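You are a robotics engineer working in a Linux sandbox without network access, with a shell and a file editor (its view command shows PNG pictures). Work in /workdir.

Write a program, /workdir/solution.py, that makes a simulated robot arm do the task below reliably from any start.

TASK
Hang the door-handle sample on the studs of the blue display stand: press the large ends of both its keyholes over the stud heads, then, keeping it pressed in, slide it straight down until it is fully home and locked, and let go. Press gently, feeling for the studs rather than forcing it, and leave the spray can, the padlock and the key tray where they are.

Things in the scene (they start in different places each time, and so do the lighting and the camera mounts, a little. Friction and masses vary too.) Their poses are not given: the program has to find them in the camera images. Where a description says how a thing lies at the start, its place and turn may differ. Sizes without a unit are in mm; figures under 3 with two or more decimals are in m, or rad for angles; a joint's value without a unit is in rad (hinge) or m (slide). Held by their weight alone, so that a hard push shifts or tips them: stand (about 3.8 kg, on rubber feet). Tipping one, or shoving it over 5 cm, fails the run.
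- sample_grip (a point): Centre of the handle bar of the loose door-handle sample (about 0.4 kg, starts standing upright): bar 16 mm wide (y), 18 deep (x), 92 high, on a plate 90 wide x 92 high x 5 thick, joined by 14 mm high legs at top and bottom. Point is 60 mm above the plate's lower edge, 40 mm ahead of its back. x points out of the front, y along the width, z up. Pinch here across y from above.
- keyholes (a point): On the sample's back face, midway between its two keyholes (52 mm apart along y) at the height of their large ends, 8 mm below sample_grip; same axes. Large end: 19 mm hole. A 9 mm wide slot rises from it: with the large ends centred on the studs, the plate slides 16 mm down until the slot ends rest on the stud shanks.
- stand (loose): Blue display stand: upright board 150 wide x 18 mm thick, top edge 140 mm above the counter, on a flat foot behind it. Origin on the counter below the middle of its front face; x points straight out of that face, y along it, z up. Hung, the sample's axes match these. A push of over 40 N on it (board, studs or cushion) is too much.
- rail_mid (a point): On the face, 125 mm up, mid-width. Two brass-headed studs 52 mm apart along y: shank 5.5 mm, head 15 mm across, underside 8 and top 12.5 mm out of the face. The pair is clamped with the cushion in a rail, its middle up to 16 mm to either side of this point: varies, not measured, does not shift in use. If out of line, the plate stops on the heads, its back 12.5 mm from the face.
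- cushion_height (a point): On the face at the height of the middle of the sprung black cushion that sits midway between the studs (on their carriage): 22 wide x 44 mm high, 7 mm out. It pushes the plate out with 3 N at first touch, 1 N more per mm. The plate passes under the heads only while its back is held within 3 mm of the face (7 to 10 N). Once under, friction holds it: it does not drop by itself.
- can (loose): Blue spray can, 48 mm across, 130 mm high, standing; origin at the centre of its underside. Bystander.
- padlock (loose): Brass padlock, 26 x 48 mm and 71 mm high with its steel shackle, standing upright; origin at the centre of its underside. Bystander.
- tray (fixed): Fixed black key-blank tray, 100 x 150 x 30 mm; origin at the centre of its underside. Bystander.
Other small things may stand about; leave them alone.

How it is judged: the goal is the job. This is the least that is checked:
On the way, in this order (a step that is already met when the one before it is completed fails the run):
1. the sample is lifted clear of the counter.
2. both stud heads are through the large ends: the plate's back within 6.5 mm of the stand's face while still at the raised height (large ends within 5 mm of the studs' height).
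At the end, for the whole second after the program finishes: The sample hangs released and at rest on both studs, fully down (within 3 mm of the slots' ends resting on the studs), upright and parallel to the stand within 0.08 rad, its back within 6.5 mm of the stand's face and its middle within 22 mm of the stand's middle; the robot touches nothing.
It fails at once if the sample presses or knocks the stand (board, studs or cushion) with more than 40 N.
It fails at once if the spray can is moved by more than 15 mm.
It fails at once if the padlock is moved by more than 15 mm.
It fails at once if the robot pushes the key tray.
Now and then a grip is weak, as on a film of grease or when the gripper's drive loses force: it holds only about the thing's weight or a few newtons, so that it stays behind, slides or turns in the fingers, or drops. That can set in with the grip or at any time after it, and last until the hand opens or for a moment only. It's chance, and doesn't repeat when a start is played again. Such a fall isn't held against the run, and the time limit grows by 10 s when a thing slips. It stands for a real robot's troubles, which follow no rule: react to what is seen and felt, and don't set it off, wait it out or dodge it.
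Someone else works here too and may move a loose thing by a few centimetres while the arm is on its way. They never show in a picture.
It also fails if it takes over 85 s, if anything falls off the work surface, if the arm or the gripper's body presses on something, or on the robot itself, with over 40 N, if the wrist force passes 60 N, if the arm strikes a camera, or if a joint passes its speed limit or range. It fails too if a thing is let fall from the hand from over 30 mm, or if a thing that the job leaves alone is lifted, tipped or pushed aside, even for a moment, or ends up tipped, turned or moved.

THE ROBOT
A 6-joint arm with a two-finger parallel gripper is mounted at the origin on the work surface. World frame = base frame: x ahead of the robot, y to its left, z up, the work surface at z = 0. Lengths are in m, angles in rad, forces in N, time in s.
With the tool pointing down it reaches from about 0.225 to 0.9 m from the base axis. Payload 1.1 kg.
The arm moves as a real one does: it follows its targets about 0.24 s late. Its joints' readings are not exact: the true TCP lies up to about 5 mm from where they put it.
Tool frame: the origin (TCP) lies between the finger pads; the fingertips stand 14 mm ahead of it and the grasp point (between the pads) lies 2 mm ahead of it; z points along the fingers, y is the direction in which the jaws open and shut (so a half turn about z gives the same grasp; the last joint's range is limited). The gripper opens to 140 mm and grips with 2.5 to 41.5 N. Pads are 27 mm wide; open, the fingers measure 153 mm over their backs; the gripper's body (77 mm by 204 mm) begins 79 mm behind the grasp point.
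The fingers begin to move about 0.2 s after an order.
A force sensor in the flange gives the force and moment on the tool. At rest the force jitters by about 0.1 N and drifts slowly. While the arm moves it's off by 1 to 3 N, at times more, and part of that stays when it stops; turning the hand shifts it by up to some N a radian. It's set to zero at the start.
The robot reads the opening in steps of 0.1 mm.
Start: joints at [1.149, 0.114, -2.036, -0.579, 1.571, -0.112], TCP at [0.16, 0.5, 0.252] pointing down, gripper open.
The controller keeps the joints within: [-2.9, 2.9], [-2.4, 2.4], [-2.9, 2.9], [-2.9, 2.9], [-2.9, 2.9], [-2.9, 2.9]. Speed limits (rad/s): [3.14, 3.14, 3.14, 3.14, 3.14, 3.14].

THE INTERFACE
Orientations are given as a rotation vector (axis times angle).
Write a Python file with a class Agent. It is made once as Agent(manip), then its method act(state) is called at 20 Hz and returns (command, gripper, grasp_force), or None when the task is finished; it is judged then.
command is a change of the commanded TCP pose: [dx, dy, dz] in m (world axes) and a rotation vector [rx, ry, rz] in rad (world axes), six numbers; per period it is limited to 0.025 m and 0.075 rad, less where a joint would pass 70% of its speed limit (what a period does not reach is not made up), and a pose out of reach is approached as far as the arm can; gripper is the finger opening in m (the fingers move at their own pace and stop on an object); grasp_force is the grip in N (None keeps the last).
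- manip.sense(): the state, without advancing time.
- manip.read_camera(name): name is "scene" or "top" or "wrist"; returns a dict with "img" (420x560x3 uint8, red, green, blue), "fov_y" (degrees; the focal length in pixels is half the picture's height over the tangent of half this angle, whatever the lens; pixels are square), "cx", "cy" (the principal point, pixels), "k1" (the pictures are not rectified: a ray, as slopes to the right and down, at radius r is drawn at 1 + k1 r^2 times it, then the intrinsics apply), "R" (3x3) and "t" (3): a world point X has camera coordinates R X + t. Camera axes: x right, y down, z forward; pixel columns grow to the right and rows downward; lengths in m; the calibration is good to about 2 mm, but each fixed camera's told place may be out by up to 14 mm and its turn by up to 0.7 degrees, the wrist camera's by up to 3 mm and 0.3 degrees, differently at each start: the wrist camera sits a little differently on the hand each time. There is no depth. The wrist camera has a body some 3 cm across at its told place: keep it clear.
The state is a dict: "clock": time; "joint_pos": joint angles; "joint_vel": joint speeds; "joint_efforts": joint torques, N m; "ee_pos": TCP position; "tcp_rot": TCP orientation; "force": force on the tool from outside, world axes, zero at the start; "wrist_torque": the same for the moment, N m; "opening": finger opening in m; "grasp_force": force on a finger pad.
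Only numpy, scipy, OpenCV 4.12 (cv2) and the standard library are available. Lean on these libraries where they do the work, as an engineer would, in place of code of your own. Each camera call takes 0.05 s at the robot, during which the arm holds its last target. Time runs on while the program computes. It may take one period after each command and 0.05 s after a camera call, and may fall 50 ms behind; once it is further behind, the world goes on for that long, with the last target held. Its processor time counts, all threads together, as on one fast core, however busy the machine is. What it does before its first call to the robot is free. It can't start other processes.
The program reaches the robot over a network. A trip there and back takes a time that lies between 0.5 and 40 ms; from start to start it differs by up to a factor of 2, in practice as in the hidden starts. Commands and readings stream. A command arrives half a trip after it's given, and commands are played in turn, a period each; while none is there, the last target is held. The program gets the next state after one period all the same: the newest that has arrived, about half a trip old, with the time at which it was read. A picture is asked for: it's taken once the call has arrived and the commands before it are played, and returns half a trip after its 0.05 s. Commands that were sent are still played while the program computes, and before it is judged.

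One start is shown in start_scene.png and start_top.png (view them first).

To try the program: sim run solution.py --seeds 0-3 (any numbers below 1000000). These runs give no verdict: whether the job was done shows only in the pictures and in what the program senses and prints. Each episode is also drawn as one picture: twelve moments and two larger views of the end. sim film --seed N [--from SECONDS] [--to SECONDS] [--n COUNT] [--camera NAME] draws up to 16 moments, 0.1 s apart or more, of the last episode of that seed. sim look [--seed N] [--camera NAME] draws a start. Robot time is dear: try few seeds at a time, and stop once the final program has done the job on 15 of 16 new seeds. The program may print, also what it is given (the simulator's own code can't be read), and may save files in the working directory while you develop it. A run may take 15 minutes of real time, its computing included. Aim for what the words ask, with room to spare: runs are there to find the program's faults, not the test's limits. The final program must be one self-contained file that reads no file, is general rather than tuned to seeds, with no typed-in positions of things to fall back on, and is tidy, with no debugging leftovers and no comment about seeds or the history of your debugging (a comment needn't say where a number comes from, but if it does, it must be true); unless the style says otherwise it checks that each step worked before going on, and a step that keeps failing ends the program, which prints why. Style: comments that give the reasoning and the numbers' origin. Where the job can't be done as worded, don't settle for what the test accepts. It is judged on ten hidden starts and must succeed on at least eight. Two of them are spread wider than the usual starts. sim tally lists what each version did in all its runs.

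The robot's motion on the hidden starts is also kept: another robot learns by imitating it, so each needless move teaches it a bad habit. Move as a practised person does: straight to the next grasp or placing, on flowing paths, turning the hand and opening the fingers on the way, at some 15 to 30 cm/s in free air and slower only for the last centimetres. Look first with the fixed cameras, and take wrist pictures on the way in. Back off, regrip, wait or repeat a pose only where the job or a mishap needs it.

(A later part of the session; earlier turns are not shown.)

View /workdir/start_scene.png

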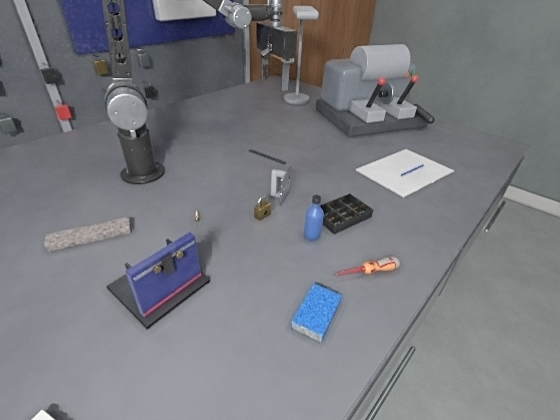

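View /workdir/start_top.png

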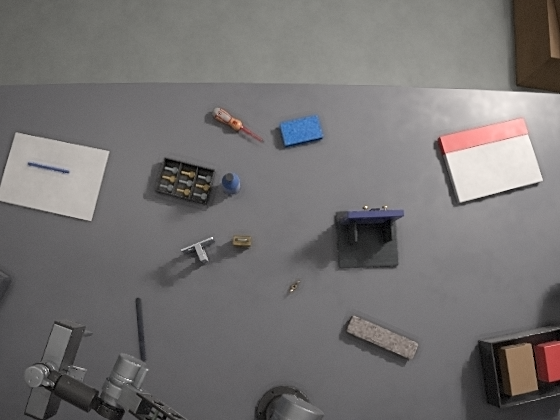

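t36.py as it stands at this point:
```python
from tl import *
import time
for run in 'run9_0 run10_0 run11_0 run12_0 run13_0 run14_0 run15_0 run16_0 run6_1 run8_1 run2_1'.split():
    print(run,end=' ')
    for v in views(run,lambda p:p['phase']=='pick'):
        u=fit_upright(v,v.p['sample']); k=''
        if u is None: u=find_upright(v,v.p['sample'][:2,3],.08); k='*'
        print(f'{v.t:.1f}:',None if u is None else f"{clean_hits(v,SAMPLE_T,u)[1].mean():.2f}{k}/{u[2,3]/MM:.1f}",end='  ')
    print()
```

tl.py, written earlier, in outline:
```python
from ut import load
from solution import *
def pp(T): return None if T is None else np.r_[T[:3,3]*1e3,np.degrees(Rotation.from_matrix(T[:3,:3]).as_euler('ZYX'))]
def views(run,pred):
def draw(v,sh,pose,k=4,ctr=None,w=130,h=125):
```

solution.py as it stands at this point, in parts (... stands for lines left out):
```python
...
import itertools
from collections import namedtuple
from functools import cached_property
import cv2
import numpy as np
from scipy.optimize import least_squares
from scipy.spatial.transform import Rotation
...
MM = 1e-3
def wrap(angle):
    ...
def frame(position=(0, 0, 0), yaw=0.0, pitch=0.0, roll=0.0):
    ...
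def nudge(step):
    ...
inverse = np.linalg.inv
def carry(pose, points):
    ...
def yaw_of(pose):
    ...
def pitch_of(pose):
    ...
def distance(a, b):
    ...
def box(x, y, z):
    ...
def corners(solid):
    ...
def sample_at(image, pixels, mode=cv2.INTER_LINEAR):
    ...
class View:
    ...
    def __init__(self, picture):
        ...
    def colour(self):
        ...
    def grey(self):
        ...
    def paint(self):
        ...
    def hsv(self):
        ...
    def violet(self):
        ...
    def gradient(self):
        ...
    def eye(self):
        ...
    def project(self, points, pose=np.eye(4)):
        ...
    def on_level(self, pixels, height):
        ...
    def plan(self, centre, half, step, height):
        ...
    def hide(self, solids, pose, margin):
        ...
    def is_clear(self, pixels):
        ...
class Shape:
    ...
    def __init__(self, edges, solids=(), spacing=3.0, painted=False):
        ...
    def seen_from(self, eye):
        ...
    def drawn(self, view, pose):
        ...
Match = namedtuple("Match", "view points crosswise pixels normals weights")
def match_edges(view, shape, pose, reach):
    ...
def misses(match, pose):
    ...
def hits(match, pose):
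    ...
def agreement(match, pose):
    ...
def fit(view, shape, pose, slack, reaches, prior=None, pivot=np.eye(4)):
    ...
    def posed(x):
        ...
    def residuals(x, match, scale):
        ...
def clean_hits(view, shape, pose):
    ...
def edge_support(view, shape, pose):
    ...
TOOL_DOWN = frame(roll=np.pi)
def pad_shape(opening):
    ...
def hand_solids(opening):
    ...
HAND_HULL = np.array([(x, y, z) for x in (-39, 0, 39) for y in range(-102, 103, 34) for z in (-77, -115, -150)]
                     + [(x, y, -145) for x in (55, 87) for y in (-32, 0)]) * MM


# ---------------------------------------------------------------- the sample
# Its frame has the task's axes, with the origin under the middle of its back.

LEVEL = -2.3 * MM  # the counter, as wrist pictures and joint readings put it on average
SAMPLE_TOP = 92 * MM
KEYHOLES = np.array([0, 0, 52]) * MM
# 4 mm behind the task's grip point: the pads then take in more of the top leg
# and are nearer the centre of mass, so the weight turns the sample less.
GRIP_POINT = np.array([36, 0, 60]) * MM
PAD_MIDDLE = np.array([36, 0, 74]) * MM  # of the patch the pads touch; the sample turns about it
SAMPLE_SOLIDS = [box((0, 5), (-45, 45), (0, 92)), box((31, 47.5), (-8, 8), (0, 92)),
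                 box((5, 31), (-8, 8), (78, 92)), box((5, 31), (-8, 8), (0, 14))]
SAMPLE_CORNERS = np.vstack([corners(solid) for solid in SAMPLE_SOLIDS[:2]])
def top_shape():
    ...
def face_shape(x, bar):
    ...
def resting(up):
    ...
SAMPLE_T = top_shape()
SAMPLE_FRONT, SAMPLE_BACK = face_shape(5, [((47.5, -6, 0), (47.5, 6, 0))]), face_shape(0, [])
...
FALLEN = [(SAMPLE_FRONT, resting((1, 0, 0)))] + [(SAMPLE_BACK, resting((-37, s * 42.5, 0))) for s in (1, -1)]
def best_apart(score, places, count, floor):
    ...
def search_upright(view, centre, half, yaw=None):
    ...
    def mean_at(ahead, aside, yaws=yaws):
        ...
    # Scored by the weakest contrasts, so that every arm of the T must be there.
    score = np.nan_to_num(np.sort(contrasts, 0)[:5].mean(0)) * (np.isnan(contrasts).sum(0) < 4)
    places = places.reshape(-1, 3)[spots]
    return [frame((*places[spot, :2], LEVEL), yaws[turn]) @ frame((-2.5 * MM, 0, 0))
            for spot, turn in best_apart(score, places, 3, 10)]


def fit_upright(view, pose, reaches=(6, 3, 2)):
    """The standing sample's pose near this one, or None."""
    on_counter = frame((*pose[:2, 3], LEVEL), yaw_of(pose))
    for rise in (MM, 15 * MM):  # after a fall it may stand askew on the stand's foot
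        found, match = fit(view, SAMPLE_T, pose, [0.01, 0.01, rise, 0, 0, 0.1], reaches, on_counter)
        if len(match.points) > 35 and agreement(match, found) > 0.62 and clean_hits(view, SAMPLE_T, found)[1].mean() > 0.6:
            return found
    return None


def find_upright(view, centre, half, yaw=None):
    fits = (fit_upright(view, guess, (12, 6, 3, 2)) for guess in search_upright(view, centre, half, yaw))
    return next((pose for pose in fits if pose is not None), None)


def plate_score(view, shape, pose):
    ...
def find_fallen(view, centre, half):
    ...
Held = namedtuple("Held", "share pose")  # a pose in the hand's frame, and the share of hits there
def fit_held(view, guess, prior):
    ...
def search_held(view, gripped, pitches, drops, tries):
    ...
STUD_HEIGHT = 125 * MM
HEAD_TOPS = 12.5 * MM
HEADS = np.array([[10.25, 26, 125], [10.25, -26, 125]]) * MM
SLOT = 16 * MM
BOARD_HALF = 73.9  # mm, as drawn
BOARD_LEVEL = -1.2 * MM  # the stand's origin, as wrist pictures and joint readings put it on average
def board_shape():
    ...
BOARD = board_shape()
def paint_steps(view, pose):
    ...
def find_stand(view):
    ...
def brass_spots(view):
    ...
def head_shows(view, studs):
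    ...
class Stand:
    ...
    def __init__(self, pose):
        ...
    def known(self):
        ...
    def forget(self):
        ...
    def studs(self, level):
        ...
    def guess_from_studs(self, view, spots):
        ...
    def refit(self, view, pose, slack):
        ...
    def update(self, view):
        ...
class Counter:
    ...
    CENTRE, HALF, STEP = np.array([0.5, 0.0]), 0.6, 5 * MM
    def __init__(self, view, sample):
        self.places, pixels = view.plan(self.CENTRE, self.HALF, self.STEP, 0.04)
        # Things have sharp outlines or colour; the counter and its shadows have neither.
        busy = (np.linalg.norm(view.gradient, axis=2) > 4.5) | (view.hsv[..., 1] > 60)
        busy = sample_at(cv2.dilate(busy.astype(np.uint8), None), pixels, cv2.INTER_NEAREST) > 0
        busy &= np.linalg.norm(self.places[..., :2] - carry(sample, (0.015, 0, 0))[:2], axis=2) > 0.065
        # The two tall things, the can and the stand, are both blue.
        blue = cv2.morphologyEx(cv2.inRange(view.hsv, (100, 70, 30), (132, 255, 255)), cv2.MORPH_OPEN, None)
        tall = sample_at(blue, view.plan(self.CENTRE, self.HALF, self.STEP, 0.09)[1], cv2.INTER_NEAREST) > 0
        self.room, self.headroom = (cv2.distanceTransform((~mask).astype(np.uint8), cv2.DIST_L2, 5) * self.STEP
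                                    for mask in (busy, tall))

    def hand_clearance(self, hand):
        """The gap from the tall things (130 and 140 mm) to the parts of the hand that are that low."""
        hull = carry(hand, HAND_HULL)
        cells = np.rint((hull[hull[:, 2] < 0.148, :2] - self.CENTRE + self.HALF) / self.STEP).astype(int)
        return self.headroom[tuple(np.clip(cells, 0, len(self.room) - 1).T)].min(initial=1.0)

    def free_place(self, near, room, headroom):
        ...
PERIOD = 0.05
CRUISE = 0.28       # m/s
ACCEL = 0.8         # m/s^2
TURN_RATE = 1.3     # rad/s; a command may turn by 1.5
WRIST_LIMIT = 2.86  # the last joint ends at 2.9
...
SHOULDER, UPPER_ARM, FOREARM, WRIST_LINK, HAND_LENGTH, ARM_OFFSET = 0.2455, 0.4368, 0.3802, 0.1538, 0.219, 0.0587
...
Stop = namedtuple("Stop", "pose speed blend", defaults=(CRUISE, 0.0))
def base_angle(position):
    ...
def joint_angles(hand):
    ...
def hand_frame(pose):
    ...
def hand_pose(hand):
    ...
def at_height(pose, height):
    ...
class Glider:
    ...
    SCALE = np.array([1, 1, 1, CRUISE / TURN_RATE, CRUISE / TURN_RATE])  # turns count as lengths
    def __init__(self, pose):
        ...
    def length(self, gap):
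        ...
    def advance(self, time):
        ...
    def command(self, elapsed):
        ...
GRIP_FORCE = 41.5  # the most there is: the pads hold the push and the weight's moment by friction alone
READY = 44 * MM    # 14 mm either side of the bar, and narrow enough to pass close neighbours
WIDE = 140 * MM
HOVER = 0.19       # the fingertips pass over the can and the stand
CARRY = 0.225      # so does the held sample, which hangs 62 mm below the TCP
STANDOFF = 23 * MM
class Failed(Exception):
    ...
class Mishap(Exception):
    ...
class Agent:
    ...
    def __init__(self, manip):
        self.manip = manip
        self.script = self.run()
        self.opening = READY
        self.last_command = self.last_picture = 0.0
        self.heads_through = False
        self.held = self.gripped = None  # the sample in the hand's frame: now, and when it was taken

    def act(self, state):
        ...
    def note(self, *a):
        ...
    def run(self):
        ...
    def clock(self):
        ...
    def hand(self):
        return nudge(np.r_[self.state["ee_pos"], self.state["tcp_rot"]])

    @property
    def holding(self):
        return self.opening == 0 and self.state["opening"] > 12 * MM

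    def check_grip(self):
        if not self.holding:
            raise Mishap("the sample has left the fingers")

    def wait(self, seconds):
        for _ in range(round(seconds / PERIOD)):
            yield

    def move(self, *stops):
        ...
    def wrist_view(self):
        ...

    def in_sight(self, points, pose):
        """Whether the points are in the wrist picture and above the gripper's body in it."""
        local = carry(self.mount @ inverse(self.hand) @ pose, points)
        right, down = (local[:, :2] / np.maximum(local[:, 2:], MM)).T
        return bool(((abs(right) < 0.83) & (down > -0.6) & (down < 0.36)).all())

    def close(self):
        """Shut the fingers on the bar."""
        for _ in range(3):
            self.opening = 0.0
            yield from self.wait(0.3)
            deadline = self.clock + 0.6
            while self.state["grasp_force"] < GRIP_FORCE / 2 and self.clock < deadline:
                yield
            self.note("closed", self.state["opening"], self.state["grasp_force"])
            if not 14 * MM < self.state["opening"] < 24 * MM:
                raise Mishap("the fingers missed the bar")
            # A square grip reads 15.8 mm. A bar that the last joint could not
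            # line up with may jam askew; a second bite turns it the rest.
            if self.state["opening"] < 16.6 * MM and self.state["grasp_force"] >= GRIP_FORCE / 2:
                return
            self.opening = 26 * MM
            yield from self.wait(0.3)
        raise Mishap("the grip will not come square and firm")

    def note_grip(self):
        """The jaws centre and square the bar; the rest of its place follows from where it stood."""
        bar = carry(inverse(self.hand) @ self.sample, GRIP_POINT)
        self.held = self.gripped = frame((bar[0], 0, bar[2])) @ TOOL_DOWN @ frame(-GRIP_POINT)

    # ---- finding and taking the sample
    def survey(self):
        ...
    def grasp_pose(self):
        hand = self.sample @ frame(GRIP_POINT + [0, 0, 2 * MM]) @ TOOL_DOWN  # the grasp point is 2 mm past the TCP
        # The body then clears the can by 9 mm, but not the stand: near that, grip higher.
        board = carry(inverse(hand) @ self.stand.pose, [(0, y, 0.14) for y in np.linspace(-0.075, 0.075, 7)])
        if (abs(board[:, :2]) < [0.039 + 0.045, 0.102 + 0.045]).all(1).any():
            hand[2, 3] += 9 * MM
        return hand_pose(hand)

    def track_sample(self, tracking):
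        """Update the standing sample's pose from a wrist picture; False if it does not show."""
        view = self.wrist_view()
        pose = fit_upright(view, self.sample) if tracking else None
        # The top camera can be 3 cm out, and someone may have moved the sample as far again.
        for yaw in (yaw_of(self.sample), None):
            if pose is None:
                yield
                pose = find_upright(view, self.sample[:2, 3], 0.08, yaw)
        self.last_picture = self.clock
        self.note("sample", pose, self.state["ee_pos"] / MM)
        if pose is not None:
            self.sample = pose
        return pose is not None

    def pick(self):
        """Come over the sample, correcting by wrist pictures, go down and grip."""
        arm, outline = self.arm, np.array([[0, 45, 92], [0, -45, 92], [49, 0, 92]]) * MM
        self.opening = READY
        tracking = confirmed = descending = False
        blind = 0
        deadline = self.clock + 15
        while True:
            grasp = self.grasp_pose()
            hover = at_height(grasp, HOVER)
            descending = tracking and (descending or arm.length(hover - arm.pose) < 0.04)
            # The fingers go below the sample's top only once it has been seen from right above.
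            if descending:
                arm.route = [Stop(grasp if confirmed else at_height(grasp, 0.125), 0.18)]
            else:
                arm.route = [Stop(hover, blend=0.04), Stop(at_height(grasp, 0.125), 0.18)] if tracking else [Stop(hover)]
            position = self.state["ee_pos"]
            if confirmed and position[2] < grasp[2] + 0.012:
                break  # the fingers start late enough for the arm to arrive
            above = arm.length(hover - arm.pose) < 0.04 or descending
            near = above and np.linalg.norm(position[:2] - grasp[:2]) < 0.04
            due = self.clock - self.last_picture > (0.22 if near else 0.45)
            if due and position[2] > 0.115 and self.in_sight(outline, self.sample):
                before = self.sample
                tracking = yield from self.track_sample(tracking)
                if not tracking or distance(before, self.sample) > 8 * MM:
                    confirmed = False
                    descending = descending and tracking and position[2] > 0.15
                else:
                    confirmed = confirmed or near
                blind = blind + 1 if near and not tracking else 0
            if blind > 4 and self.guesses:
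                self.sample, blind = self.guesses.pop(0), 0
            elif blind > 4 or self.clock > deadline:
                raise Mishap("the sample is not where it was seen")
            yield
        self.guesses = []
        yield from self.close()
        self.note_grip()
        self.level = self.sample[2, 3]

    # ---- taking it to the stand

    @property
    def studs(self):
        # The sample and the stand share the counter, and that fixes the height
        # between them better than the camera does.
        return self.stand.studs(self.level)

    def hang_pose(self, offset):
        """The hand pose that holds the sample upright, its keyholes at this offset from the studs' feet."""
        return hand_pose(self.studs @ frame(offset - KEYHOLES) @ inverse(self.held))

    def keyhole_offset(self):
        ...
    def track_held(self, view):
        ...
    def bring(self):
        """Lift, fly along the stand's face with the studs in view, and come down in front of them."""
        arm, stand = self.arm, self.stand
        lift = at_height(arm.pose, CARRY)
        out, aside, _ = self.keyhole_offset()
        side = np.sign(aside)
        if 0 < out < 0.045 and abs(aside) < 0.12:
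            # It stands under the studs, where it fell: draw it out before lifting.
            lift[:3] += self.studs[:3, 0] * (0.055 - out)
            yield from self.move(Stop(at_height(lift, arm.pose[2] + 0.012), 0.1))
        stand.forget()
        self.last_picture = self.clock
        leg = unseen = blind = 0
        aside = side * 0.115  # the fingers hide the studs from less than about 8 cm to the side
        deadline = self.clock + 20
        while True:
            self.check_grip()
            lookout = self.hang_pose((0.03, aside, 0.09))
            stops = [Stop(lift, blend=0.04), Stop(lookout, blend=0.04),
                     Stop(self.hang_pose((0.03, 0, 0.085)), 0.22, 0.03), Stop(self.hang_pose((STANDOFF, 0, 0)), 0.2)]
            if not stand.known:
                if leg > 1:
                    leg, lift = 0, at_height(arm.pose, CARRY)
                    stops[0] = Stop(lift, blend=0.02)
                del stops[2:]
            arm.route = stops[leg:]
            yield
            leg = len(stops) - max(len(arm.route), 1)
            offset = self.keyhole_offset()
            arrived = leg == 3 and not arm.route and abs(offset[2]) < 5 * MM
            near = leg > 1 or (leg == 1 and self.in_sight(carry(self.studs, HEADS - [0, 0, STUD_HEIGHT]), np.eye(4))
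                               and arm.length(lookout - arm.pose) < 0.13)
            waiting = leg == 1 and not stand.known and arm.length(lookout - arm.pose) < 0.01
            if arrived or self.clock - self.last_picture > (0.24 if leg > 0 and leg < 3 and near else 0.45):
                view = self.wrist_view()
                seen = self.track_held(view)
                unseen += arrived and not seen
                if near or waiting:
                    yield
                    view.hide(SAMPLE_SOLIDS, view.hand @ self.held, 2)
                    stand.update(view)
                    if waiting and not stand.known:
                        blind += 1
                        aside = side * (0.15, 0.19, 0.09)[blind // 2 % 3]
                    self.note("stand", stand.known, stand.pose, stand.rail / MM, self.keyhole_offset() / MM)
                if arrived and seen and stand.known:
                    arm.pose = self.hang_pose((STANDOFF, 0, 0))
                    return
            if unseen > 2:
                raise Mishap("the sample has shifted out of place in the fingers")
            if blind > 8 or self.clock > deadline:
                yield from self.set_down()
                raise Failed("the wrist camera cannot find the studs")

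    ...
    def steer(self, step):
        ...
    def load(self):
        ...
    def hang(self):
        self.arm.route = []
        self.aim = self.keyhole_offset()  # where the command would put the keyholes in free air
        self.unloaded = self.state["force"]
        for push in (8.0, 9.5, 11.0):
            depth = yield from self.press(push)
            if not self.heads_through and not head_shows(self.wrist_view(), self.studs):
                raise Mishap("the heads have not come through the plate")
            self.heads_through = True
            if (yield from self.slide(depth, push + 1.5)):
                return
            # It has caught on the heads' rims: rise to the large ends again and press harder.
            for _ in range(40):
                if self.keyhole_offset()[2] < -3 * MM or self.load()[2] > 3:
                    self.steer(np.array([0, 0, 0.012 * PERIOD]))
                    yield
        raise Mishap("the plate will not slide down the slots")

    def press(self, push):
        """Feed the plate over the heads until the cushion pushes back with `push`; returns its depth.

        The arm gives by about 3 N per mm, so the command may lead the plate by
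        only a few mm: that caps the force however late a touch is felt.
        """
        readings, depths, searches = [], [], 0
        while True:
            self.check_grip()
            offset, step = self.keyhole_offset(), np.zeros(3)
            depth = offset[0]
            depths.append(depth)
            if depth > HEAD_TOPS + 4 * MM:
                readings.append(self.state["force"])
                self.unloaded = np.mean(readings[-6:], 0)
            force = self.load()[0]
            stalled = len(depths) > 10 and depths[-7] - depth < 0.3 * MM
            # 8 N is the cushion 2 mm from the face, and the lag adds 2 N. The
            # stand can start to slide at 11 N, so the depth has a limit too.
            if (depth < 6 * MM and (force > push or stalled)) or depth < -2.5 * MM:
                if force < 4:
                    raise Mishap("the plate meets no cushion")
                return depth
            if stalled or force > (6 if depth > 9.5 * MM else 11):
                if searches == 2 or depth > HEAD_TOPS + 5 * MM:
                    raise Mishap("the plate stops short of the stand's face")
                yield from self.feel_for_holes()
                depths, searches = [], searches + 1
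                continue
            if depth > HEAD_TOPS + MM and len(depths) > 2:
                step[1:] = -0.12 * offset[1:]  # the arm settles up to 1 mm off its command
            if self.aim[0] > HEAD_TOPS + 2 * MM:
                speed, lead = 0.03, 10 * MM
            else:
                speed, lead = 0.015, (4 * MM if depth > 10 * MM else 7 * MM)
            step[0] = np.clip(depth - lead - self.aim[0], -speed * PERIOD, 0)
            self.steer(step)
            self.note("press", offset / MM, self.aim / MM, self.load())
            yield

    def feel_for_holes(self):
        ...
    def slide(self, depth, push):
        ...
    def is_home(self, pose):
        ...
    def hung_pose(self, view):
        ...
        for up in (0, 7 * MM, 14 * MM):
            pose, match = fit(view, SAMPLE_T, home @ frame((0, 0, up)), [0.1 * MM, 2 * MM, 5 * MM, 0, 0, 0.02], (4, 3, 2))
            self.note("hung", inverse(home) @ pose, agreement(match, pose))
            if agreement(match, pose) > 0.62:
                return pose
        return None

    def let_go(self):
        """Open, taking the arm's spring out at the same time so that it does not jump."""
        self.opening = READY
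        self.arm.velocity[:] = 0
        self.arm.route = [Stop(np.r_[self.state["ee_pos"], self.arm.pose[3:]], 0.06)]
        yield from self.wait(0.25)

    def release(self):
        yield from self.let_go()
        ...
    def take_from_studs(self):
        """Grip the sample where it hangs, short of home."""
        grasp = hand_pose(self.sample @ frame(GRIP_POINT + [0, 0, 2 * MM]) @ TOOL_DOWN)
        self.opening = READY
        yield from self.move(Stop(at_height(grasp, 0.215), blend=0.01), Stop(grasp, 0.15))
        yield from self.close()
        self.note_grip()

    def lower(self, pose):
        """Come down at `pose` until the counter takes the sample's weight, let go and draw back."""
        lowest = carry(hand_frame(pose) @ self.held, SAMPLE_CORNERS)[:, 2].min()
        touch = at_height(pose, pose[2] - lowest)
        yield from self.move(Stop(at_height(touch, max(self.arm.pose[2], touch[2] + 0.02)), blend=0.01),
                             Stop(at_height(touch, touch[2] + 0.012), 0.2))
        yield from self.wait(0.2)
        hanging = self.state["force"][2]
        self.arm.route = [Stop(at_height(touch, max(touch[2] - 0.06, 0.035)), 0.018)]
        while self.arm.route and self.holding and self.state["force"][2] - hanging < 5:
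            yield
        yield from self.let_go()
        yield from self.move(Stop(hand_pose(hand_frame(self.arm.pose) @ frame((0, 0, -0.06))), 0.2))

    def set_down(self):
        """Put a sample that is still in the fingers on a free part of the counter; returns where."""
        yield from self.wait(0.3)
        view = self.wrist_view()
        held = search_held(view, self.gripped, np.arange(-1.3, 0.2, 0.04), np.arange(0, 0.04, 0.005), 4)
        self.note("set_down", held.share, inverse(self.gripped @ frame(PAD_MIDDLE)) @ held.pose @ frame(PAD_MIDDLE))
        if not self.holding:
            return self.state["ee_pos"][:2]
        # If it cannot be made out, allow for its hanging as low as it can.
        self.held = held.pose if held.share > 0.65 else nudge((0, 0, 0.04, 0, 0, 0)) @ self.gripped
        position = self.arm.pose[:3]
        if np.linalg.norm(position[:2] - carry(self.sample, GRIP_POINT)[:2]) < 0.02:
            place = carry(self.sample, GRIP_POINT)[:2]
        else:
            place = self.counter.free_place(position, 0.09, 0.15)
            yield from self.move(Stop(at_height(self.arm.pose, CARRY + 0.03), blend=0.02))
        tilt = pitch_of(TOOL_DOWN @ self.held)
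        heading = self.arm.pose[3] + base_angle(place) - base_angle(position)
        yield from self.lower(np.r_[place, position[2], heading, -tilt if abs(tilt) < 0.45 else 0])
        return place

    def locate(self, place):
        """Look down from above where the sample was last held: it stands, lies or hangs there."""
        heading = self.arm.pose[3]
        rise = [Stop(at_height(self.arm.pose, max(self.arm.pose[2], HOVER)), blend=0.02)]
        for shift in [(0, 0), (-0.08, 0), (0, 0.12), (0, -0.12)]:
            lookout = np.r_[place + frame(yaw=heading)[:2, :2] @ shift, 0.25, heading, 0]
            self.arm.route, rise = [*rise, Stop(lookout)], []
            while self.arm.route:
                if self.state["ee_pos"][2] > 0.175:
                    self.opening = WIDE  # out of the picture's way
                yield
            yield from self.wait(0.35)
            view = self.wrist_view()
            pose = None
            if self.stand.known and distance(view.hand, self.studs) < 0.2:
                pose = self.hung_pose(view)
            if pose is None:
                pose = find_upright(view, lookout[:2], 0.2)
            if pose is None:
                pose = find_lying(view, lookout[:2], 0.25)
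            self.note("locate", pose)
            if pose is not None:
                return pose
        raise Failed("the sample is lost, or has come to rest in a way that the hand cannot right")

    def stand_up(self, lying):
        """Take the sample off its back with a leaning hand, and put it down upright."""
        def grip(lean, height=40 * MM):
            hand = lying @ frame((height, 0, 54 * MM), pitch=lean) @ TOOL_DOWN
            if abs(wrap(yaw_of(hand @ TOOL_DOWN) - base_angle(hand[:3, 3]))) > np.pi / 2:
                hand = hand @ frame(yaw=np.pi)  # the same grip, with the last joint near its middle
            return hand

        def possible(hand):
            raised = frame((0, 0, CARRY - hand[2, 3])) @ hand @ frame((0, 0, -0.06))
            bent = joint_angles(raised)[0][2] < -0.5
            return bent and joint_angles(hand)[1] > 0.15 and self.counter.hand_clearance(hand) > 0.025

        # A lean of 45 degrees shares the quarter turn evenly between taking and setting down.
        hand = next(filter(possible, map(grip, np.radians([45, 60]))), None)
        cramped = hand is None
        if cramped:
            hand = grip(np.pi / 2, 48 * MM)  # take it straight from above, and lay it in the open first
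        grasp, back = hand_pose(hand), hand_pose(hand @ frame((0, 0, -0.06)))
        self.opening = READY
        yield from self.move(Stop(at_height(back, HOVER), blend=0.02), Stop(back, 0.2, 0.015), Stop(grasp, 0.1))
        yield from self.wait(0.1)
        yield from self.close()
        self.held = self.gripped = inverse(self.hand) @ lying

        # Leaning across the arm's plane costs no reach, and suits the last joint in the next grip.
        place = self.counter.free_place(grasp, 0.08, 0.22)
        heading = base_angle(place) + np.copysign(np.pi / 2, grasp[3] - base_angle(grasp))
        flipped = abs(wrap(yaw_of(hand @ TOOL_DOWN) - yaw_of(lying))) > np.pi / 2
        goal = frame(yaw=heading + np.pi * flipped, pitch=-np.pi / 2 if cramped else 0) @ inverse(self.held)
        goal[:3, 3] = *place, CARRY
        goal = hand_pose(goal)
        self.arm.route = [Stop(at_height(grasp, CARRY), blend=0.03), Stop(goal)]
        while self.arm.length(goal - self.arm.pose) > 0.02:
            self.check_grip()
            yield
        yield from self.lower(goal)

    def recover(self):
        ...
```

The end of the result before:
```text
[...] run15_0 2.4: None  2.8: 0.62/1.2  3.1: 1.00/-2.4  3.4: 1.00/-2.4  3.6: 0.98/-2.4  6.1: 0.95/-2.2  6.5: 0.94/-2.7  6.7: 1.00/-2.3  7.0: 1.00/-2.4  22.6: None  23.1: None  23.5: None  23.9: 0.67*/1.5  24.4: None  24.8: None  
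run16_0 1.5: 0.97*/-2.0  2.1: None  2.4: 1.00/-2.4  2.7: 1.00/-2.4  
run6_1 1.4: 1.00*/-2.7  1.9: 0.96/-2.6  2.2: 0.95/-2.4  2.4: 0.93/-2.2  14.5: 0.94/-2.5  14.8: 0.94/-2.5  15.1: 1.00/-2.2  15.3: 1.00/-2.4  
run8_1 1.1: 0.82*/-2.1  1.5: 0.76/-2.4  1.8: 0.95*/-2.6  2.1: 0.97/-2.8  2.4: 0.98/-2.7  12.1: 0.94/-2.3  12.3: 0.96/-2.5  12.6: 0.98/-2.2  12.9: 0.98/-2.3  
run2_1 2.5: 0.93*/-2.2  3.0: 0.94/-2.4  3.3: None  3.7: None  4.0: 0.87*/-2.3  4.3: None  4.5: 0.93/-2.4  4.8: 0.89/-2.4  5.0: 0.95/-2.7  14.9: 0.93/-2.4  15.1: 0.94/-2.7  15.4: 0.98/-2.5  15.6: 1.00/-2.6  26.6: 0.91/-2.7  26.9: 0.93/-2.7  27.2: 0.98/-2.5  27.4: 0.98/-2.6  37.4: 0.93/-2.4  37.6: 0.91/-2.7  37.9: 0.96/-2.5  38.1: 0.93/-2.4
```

```bash
cd /workdir && python3 - <<'E'
s=open('solution.py').read()
def rep(a,b,n=1):
    global s
    assert s.count(a)==n,(a,s.count(a)); s=s.replace(a,b)
a=s.index('def fit_upright'); b=s.index('def find_upright')
s=s[:a]+'''def fit_upright(view, pose, reaches=(6, 3, 2), rise=MM):
    """The standing sample's pose near this one and within about `rise` of the counter's level, or None."""
    on_counter = frame((*pose[:2, 3], LEVEL), yaw_of(pose))
    pose, match = fit(view, SAMPLE_T, pose, [0.01, 0.01, rise, 0, 0, 0.1], reaches, on_counter)
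    seen = len(match.points) > 35 and agreement(match, pose) > 0.62
    return pose if seen and clean_hits(view, SAMPLE_T, pose)[1].mean() > 0.0 else None


'''+s[b:]
open('solution.py','w').write(s)
E
python3 t36.py; cat > t37.py <<'E'
from tl import *
I=[]
for v in views('run14_0',lambda p:p['phase']=='pick' and p['st']['clock']>14 and p['st']['clock']<22):
    pose=v.p['sample']; r=[]
    for sl in ([.01,.01,.015,0,0,.1],[.01,.01,.015,0,.2,.1]):
        u,m=fit(v,SAMPLE_T,pose,sl,(8,4,3,2),frame((*pose[:2,3],LEVEL),yaw_of(pose)),frame((0,0,.092))); r+=[pp(u@frame((0,0,.092))),round(agreement(m,u),2)]
    print(round(v.t,1),round(v.hand[2,3],3),*r); I.append(draw(v,SAMPLE_T,u,k=2,w=200,h=150))
sheet(I[:12],4)
E
python3 t37.py
```

View /workdir/m1.png

```text
run9_0 2.1: 0.97*/-2.4  2.5: None  2.9: 0.94/-2.7  3.1: 0.98/-2.7  
run10_0 2.0: 1.00/-2.5  2.4: 0.97/-2.4  2.6: 1.00/-2.3  2.9: 0.96/-2.3  5.4: 0.96/-2.2  5.8: 0.99/-2.3  6.0: 1.00/-2.2  6.3: 0.98/-2.4  
run11_0 1.9: None  2.2: 1.00/-2.2  2.5: 1.00/-2.2  2.7: 0.98/-2.1  
run12_0 2.4: 1.00*/-2.4  2.7: 1.00/-2.2  3.0: 1.00/-2.1  3.2: 1.00/-2.6  
run13_0 2.2: 0.97*/-2.7  2.8: 0.99/-2.6  3.0: 1.00/-2.1  3.3: 1.00/-2.2  22.3: 0.97/-2.3  22.8: 0.95/-2.5  23.3: 0.95/-2.4  23.8: 0.94/-2.3  24.2: 0.94/-2.5  24.5: 0.94/-2.4  24.7: 0.96/-2.4  25.0: 1.00/-2.3  
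run14_0 2.5: None  2.8: 1.00/-2.3  3.1: 0.96/-2.4  3.3: 1.00/-2.6  14.1: 1.00/-2.0  14.4: 0.94/-2.0  14.7: None  15.6: 0.87*/-2.1  16.1: 1.00/-2.2  16.3: None  17.3: 0.78/-2.1  17.6: None  18.3: 0.82/-2.1  18.6: 0.90/-2.2  18.9: 0.89/-2.1  19.2: None  20.1: None  20.5: 0.98/-2.1  20.8: 0.89/-2.2  21.1: 0.94/-2.2  21.4: 0.91*/-2.1  31.8: 0.93/-2.5  32.2: 0.96/-2.3  32.5: 1.00/-2.3  32.7: 1.00/-2.6  
run15_0 2.4: None  2.8: 1.00*/-2.1  3.1: 1.00/-2.4  3.4: 1.00/-2.4  3.6: 0.98/-2.4  6.1: 0.95/-2.2  6.5: 0.94/-2.7  6.7: 1.00/-2.3  7.0: 1.00/-2.4  22.6: None  23.1: None  23.5: None  23.9: None  24.4: None  24.8: None  
run16_0 1.5: 0.97*/-2.0  2.1: None  2.4: 1.00/-2.4  2.7: 1.00/-2.4  
run6_1 1.4: 1.00*/-2.7  1.9: 0.96/-2.6  2.2: 0.95/-2.4  2.4: 0.93/-2.2  14.5: 0.94/-2.5  14.8: 0.94/-2.5  15.1: 1.00/-2.2  15.3: 1.00/-2.4  
run8_1 1.1: 0.82*/-2.1  1.5: 0.76/-2.4  1.8: 0.95*/-2.6  2.1: 0.97/-2.8  2.4: 0.98/-2.7  12.1: 0.94/-2.3  12.3: 0.96/-2.5  12.6: 0.98/-2.2  12.9: 0.98/-2.3  
run2_1 2.5: 0.93*/-2.2  3.0: 0.94/-2.4  3.3: None  3.7: None  4.0: 0.87*/-2.3  4.3: None  4.5: 0.93/-2.4  4.8: 0.89/-2.4  5.0: 0.95/-2.7  14.9: 0.93/-2.4  15.1: 0.94/-2.7  15.4: 0.98/-2.5  15.6: 1.00/-2.6  26.6: 0.91/-2.7  26.9: 0.93/-2.7  27.2: 0.98/-2.5  27.4: 0.98/-2.6  37.4: 0.93/-2.4  37.6: 0.91/-2.7  37.9: 0.96/-2.5  38.1: 0.93/-2.4  
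14.1 0.248 [ 659.16 -266.05   97.01   15.6     0.      0.  ] 1.0 [ 659.21 -266.08   97.37   15.57    6.98   -0.  ] 1.0
14.4 0.203 [ 659.5  -265.9    98.25   15.64    0.      0.  ] 1.0 [ 659.44 -266.08   98.16   15.62   10.92    0.  ] 1.0
14.7 0.167 [ 658.26 -266.23   96.6    15.63    0.      0.  ] 0.6 [ 659.15 -266.1    98.42   15.6    11.81   -0.03] 1.0
15.6 0.128 [ 657.85 -266.27   96.17   15.36    0.      0.  ] 0.78 [ 659.08 -266.14   98.28   15.38   15.13   -0.07] 1.0
16.1 0.186 [ 658.63 -266.2    96.49   15.65    0.      0.  ] 1.0 [ 659.24 -266.05   98.04   15.31   11.57   -0.14] 1.0
16.3 0.176 [ 658.64 -266.18   97.29   15.9     0.      0.  ] 0.88 [ 659.47 -266.04   99.05   15.79   11.12    0.01] 1.0
17.3 0.118 [ 658.25 -266.15   96.99   15.71    0.      0.  ] 0.63 [ 659.52 -266.     99.07   15.68   15.32   -0.  ] 1.0
17.6 0.18 [ 658.11 -266.29   96.16   15.35    0.      0.  ] 0.72 [ 658.95 -266.13   97.97   15.19   12.42   -0.13] 1.0
18.3 0.14 [ 658.59 -266.23   96.9    16.16    0.      0.  ] 1.0 [ 659.4  -266.1    98.54   15.9    12.57   -0.05] 1.0
18.6 0.175 [ 658.53 -266.18   96.88   15.73    0.      0.  ] 1.0 [ 659.37 -266.05   98.68   15.56   13.26   -0.1 ] 1.0
18.9 0.186 [ 658.83 -266.19   97.32   16.11    0.      0.  ] 0.97 [ 659.48 -266.08   98.82   15.89   11.72   -0.02] 1.0
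19.2 0.15 [ 658.56 -266.21   96.88   15.9     0.      0.  ] 0.97 [ 659.34 -266.06   98.56   15.5    13.81   -0.08] 1.0
20.1 0.129 [ 658.08 -266.24   96.68   15.62    0.      0.  ] 0.61 [ 659.33 -266.07   98.81   15.55   15.41   -0.08] 1.0
20.5 0.186 [ 658.61 -266.31   96.83   16.08    0.      0.  ] 1.0 [ 659.31 -266.17   98.48   15.91   10.57   -0.02] 1.0
20.8 0.19 [ 658.61 -266.22   96.36   15.8     0.      0.  ] 1.0 [ 659.26 -266.1    97.98   15.6    11.71   -0.05] 1.0
21.1 0.172 [ 658.75 -266.28   96.89   16.19    0.      0.  ] 1.0 [ 659.28 -266.14   98.09   15.69   12.31   -0.08] 1.0
21.4 0.126 [ 658.01 -266.22   96.41   15.36    0.      0.  ] 0.68 [ 659.34 -266.06   98.7    15.37   15.55   -0.15] 1.0
```

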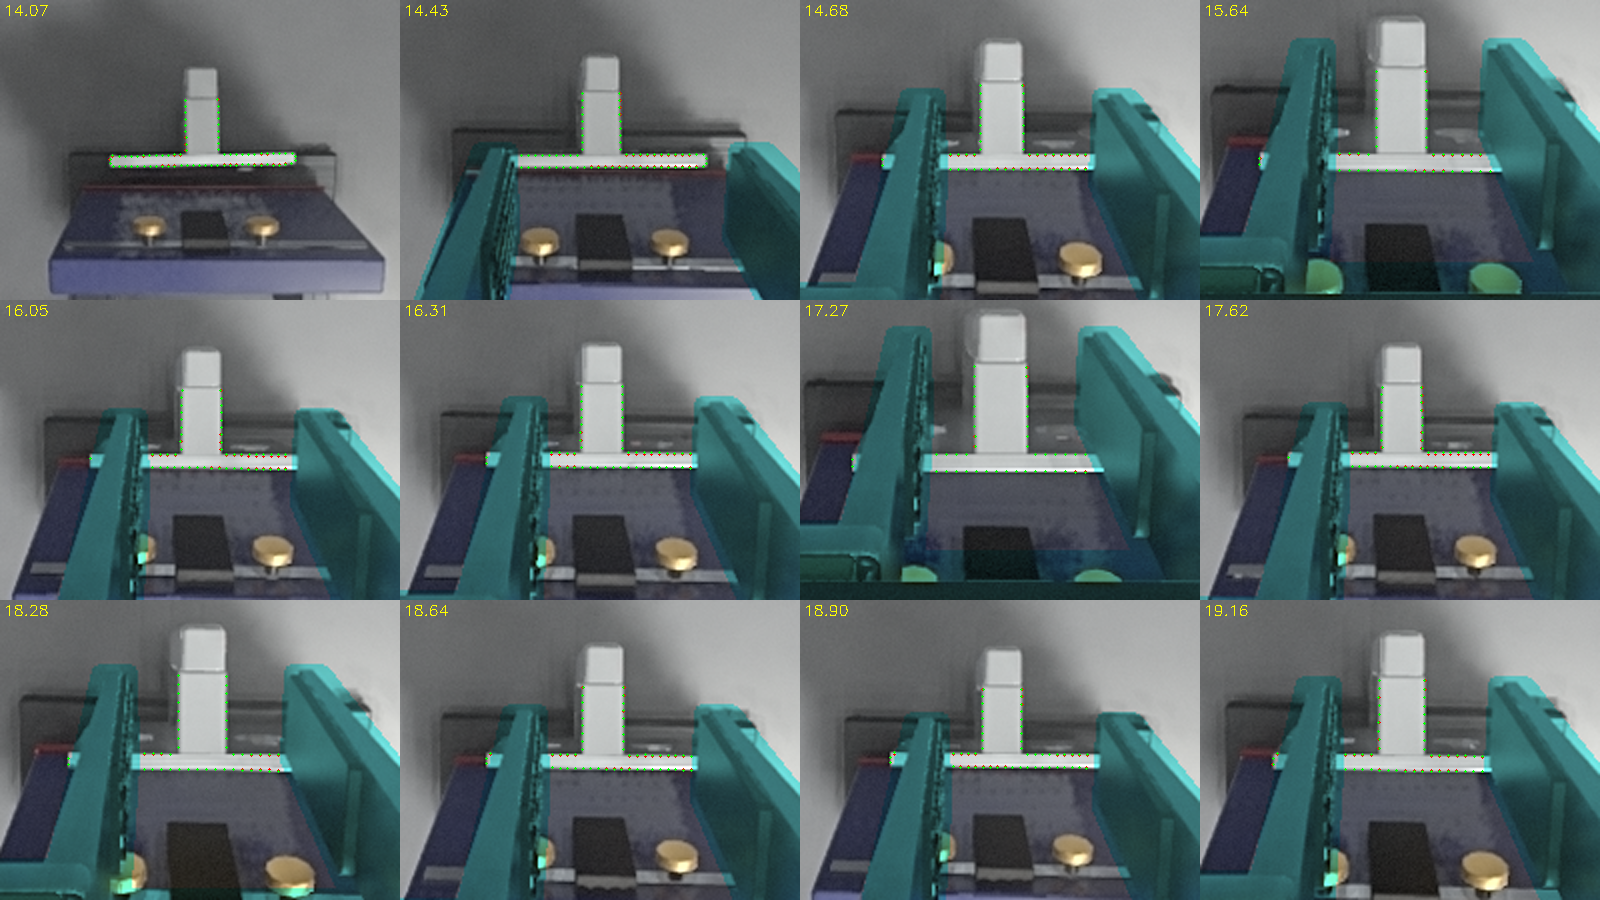

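```bash
cd /workdir && python3 - <<'E'
s=open('solution.py').read()
def rep(a,b,n=1):
    global s
    assert s.count(a)==n,(a,s.count(a)); s=s.replace(a,b)
a=s.index('def fit_upright'); b=s.index('def find_upright')
s=s[:a]+'''def fit_upright(view, pose, reaches=(6, 3, 2), askew=False):
    """The standing sample's pose near this one, or None. `askew`: its plate may be up on something."""
    slack = [0.01, 0.01, 0.015, 0, 0.2, 0.1] if askew else [0.01, 0.01, MM, 0, 0, 0.1]
    pose, match = fit(view, SAMPLE_T, pose, slack, reaches, frame((*pose[:2, 3], LEVEL), yaw_of(pose)),
                      frame((0, 0, SAMPLE_TOP)))
    seen = len(match.points) > 35 and agreement(match, pose) > 0.62
    return pose if seen and clean_hits(view, SAMPLE_T, pose)[1].mean() > 0.6 else None


'''+s[b:]
rep('''        pose = fit_upright(view, self.sample) if tracking else None
''','''        pose = fit_upright(view, self.sample, askew=self.by_the_stand) if tracking else None
''')
rep('''    def track_sample(self''','''    @property
    def by_the_stand(self):
        """Whether the sample stands under the studs and maybe on the stand's foot, as after a fall."""
        out, aside, _ = carry(inverse(self.stand.pose), self.sample[:3, 3])
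        return -0.02 < out < 0.045 and abs(aside) < 0.12

    def track_sample(self''')
rep('''        self.level = self.sample[2, 3]
''','''        if not self.by_the_stand:
            self.level = self.sample[2, 3]
''')
rep('''        if 0 < out < 0.045 and abs(aside) < 0.12:
            # It stands under the studs, where it fell: draw it out before lifting.
            lift[:3] += self.studs[:3, 0] * (0.055 - out)
''','''        if self.by_the_stand:
            lift[:3] += self.studs[:3, 0] * max(0.06 - out, 0)  # out from under the studs first
''')
rep('''        self.heads_through = False
        self.held = self.gripped''','''        self.level = LEVEL  # the counter's height as measured under the sample
        self.under_heads = False
        self.held = self.gripped''')
rep('''    def check_grip(self):
        if not self.holding:
            raise Mishap("the sample has left the fingers")
''','''    def check_grip(self, firm=False):
        if not self.holding:
            raise Mishap("the sample has left the fingers")
        if firm and self.state["grasp_force"] < 0.6 * GRIP_FORCE:
            raise Mishap("the grip is too weak to press with")
''')
rep('''            if not self.heads_through and not head_shows(self.wrist_view(), self.studs):
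                raise Mishap("the heads have not come through the plate")
            self.heads_through = True
''','''            if not self.under_heads and not head_shows(self.wrist_view(), self.studs):
                raise Mishap("the heads have not come through the plate")
''')
rep('''            self.check_grip()
            offset, step = ''','''            self.check_grip(firm=True)
            offset, step = ''')
rep('''            self.check_grip()
            offset = self.keyhole_offset()
            self.note("feel"''','''            self.check_grip(firm=True)
            offset = self.keyhole_offset()
            self.note("feel"''')
rep('''                if force < 4:
                    raise Mishap("the plate meets no cushion")''','''                if force < 5.5:
                    raise Mishap("the push on the cushion does not build up")''')
rep('''            self.check_grip()
            offset, load = self.keyhole_offset(), self.load()
            heights.append(offset[2])
''','''            self.check_grip(firm=True)
            offset, load = self.keyhole_offset(), self.load()
            heights.append(offset[2])
            # The heads' rims are 2 mm below the large ends' edges.
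            self.under_heads |= offset[2] < -4 * MM and load[0] > 5.5
            if load[0] < 4 and not self.under_heads:
                raise Mishap("the push has gone before the plate is under the heads")
''')
rep('''        yield from self.close()
        self.note_grip()

    def lower''','''        yield from self.close()
        self.note_grip()
        self.under_heads = True

    def back_off(self):
        """Take the plate off the heads the way it went on; False if they hold it."""
        depth, aside, height = self.keyhole_offset()
        self.arm.route = [Stop(self.hang_pose((depth, aside, max(height, 0))), 0.04),
                          Stop(self.hang_pose((0.02, aside, max(height, 0))), 0.025),
                          Stop(self.hang_pose((0.045, aside, max(height, 0))), 0.12)]
        while self.arm.route:
            if self.load()[0] < -5:
                return False
            yield
        return True

    def lower''')
rep('''        self.held = self.gripped = None  # the sample''','''        self.unloaded = None  # the force reading just before the plate met the stand
        self.held = self.gripped = None  # the sample''')
# close with a width
a=s.index('    def close(self)'); b=s.index('    def note_grip')
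s=s[:a]+'''    def close(self, width=BAR_WIDTH):
        """Shut the fingers on a part of the sample that is this wide."""
        for _ in range(3):
            self.opening = 0.0
            yield from self.wait(0.3)
            deadline = self.clock + 0.6
            while self.state["grasp_force"] < GRIP_FORCE / 2 and self.clock < deadline:
                yield
            self.note("closed", self.state["opening"], self.state["grasp_force"])
            excess = self.state["opening"] - width
            if not -2 * MM < excess < 8 * MM:
                raise Mishap("the fingers missed the sample")
            # A square grip reads 0.2 mm under the width. A bar that the last joint
            # could not line up with may jam askew; a second bite turns it the rest.
            if excess < 0.6 * MM and self.state["grasp_force"] >= GRIP_FORCE / 2:
                return
            self.opening = width + 10 * MM
            yield from self.wait(0.3)
        raise Mishap("the grip will not come square and firm")

'''+s[b:]
rep('''SAMPLE_TOP = 92 * MM
''','''SAMPLE_TOP = 92 * MM
BAR_WIDTH = 16 * MM
''')
rep('''    def let_go(self):
        """Open, taking the arm's spring out at the same time so that it does not jump."""
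        self.opening = READY
''','''    def let_go(self):
        """Open, taking the arm's spring out at the same time so that it does not jump."""
        self.opening = self.state["opening"] + READY - BAR_WIDTH
''')
rep('''        yield from self.move(Stop(at_height(touch, max(self.arm.pose[2], touch[2] + 0.02)), blend=0.01),
                             Stop(at_height(touch, touch[2] + 0.012), 0.2))''','''        yield from self.move(Stop(at_height(touch, max(self.arm.pose[2], touch[2] + 0.03)), blend=0.01),
                             Stop(at_height(touch, touch[2] + margin), 0.2))''')
rep('def lower(self, pose):','def lower(self, pose, margin=0.012):')
rep('max(touch[2] - 0.06, 0.035))','max(touch[2] - 0.06, 0.025))')
rep('''        for shift in [(0, 0), (-0.08, 0), (0, 0.12), (0, -0.12)]:
            lookout = np.r_[place + frame(yaw=heading)[:2, :2] @ shift, 0.25, heading, 0]
''','''        for shift in [(0, 0), (0, -0.12), (-0.1, 0), (0, 0.12), (0.12, 0)]:
            spot = place + frame(yaw=heading)[:2, :2] @ shift
            spot *= np.clip(np.linalg.norm(spot), 0.3, 0.78) / np.linalg.norm(spot)  # within reach
            lookout = hand_pose(hand_frame(np.r_[spot, 0.25, heading, 0]))
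''')
rep('pose = find_lying(view, lookout[:2], 0.25)','pose = find_fallen(view, lookout[:2], 0.21)')
a=s.index('    def stand_up(')
s=s[:a]+'''    def turn_over(self, fallen):
        """Turn the fallen sample about the jaws' line, by taking it with the hand leaning one way and
        putting it down with the hand leaning the other: from its bar onto its back, or from there upright."""
        if fallen[2, 0] > 0:
            heading, turn, width = yaw_of(fallen), np.pi / 2, BAR_WIDTH
            point, top = (40, 0, 54), (48, 0, 54)
        else:
            # Over its low edge, held by its two ends; the plate rises at 49 degrees.
            heading, turn, width = np.arctan2(-fallen[1, 0], -fallen[0, 0]), np.radians(131), SAMPLE_TOP
            point, top = (14, np.sign(fallen[2, 1]) * 10, 46), (0, np.sign(fallen[2, 1]) * 45, 46)

        def grip(lean, point):
            """The hand frame, with the last joint near its middle, and the sign of a forward pitch for it."""
            hand = frame(carry(fallen, np.array(point) * MM), heading, -lean) @ TOOL_DOWN
            if abs(wrap(heading - base_angle(hand[:3, 3]))) > np.pi / 2:
                return hand @ frame(yaw=np.pi), -1
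            return hand, 1

        def possible(lean):
            hand = grip(lean, point)[0]
            raised = frame((0, 0, CARRY - hand[2, 3])) @ hand @ frame((0, 0, -0.06))
            bent = joint_angles(raised)[0][2] < -0.5
            return bent and joint_angles(hand)[1] > 0.15 and self.counter.hand_clearance(hand) > 0.025

        # Past 60 degrees the hand would meet the counter. From its bar the sample
        # is thus left 20 to 25 degrees short of its back, and sinks the rest.
        lean = next(filter(possible, np.radians([50, 45, 30] if turn > 2 else [45, 30])), None)
        if lean is None:
            # No room to lean: take it by its top, from straight above, and lay it in the open first.
            (hand, sign), pitch = grip(0, top), 0
        else:
            (hand, sign), pitch = grip(lean, point), min(turn - lean, np.radians(60))
        grasp, back = hand_pose(hand), hand_pose(hand @ frame((0, 0, -0.07)))
        self.opening = width + READY - BAR_WIDTH
        yield from self.move(Stop(at_height(back, HOVER), blend=0.02), Stop(back, 0.2, 0.015), Stop(grasp, 0.1))
        yield from self.wait(0.1)
        yield from self.close(width)
        self.held = self.gripped = inverse(self.hand) @ fallen

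        # Leaning across the arm's plane costs no reach, and suits the last joint in the next grip.
        place = self.counter.free_place(grasp, 0.09, 0.22)
        heading = base_angle(place) + np.copysign(np.pi / 2, grasp[3] - base_angle(grasp))
        goal = np.r_[place, CARRY, heading, sign * pitch]
        self.arm.route = [Stop(at_height(grasp, CARRY), blend=0.03), Stop(goal)]
        while self.arm.length(goal - self.arm.pose) > 0.02:
            self.check_grip()
            yield
        yield from self.lower(goal, 0.025 if lean is None else 0.012)  # held by its top it may have swung
        return place

    def recover(self):
        """Get back to an empty hand and a sample that stands on the counter or hangs on the studs."""
        place = None
        for _ in range(6):
            self.arm.route = []
            try:
                if self.holding and self.held is not None:
                    place = self.state["ee_pos"][:2]
                    at_studs = self.unloaded is not None and self.keyhole_offset()[0] < 0.02
                    if self.under_heads or (at_studs and not (yield from self.back_off())):
                        yield from self.let_go()  # under the heads it cannot fall
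                    else:
                        place = yield from self.set_down()
                self.opening = max(self.opening, READY)
                self.held, self.unloaded, self.under_heads = None, None, False
                pose = yield from self.locate(self.state["ee_pos"][:2] if place is None else place)
                if pose[2, 2] > 0.9:
                    self.sample = pose
                    return
                place = None
                place = yield from self.turn_over(pose)
            except Mishap as mishap:
                print(f"{self.clock:.1f} s: {mishap}")
        raise Failed("the sample cannot be stood up again")
'''
rep('''        # The two tall things, the can and the stand, are both blue.
        blue = cv2.morphologyEx(cv2.inRange(view.hsv, (100, 70, 30), (132, 255, 255)), cv2.MORPH_OPEN, None)
        tall = sample_at(blue, view.plan(self.CENTRE, self.HALF, self.STEP, 0.09)[1], cv2.INTER_NEAREST) > 0
''','''        # The tall things are blue (the can and the stand) or brass (the padlock).
        tall = cv2.inRange(view.hsv, (100, 70, 30), (132, 255, 255)) | cv2.inRange(view.hsv, (12, 70, 50), (30, 255, 255))
        tall = cv2.morphologyEx(tall, cv2.MORPH_OPEN, np.ones((5, 5), np.uint8))
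        tall = sample_at(tall, view.plan(self.CENTRE, self.HALF, self.STEP, 0.08)[1], cv2.INTER_NEAREST) > 0
''')
rep('''"""The gap from the tall things (130 and 140 mm) to the parts of the hand that are that low."""''','''"""The gap from the tall things (up to 140 mm) to the parts of the hand that are that low."""''')
rep('np.arange(-1.3, 0.2, 0.04)','np.arange(-1.3, 0.25, 0.04)')
open('solution.py','w').write(s)
E
cat > t38.py <<'E'
from tl import *
I=[]
for k in range(0,24,2):
    d=load(f'start{k}'); p=d['top'] if isinstance(d,dict) and 'top' in d else d
    v=View(p); g=search_upright(v,(.5,.1),.45)[0]; c=Counter(v,g)
    im=sample_at(v.image,v.plan(c.CENTRE,c.HALF,c.STEP,.04)[1])[...,::-1].copy()
    im[c.headroom==0]=(0,0,255); im[(c.room>=.09)&(c.headroom>=.22),1]=220
    f=c.free_place(np.array([.6,-.1]),.09,.22); cv2.circle(im,tuple(((f-c.CENTRE+c.HALF)/c.STEP)[::-1].astype(int)),3,(255,0,255),-1)
    I.append(cv2.resize(im[::-1,::-1],None,fx=1.5,fy=1.5))
sheet(I,4)
E
python3 t38.py
```

View /workdir/m1.png

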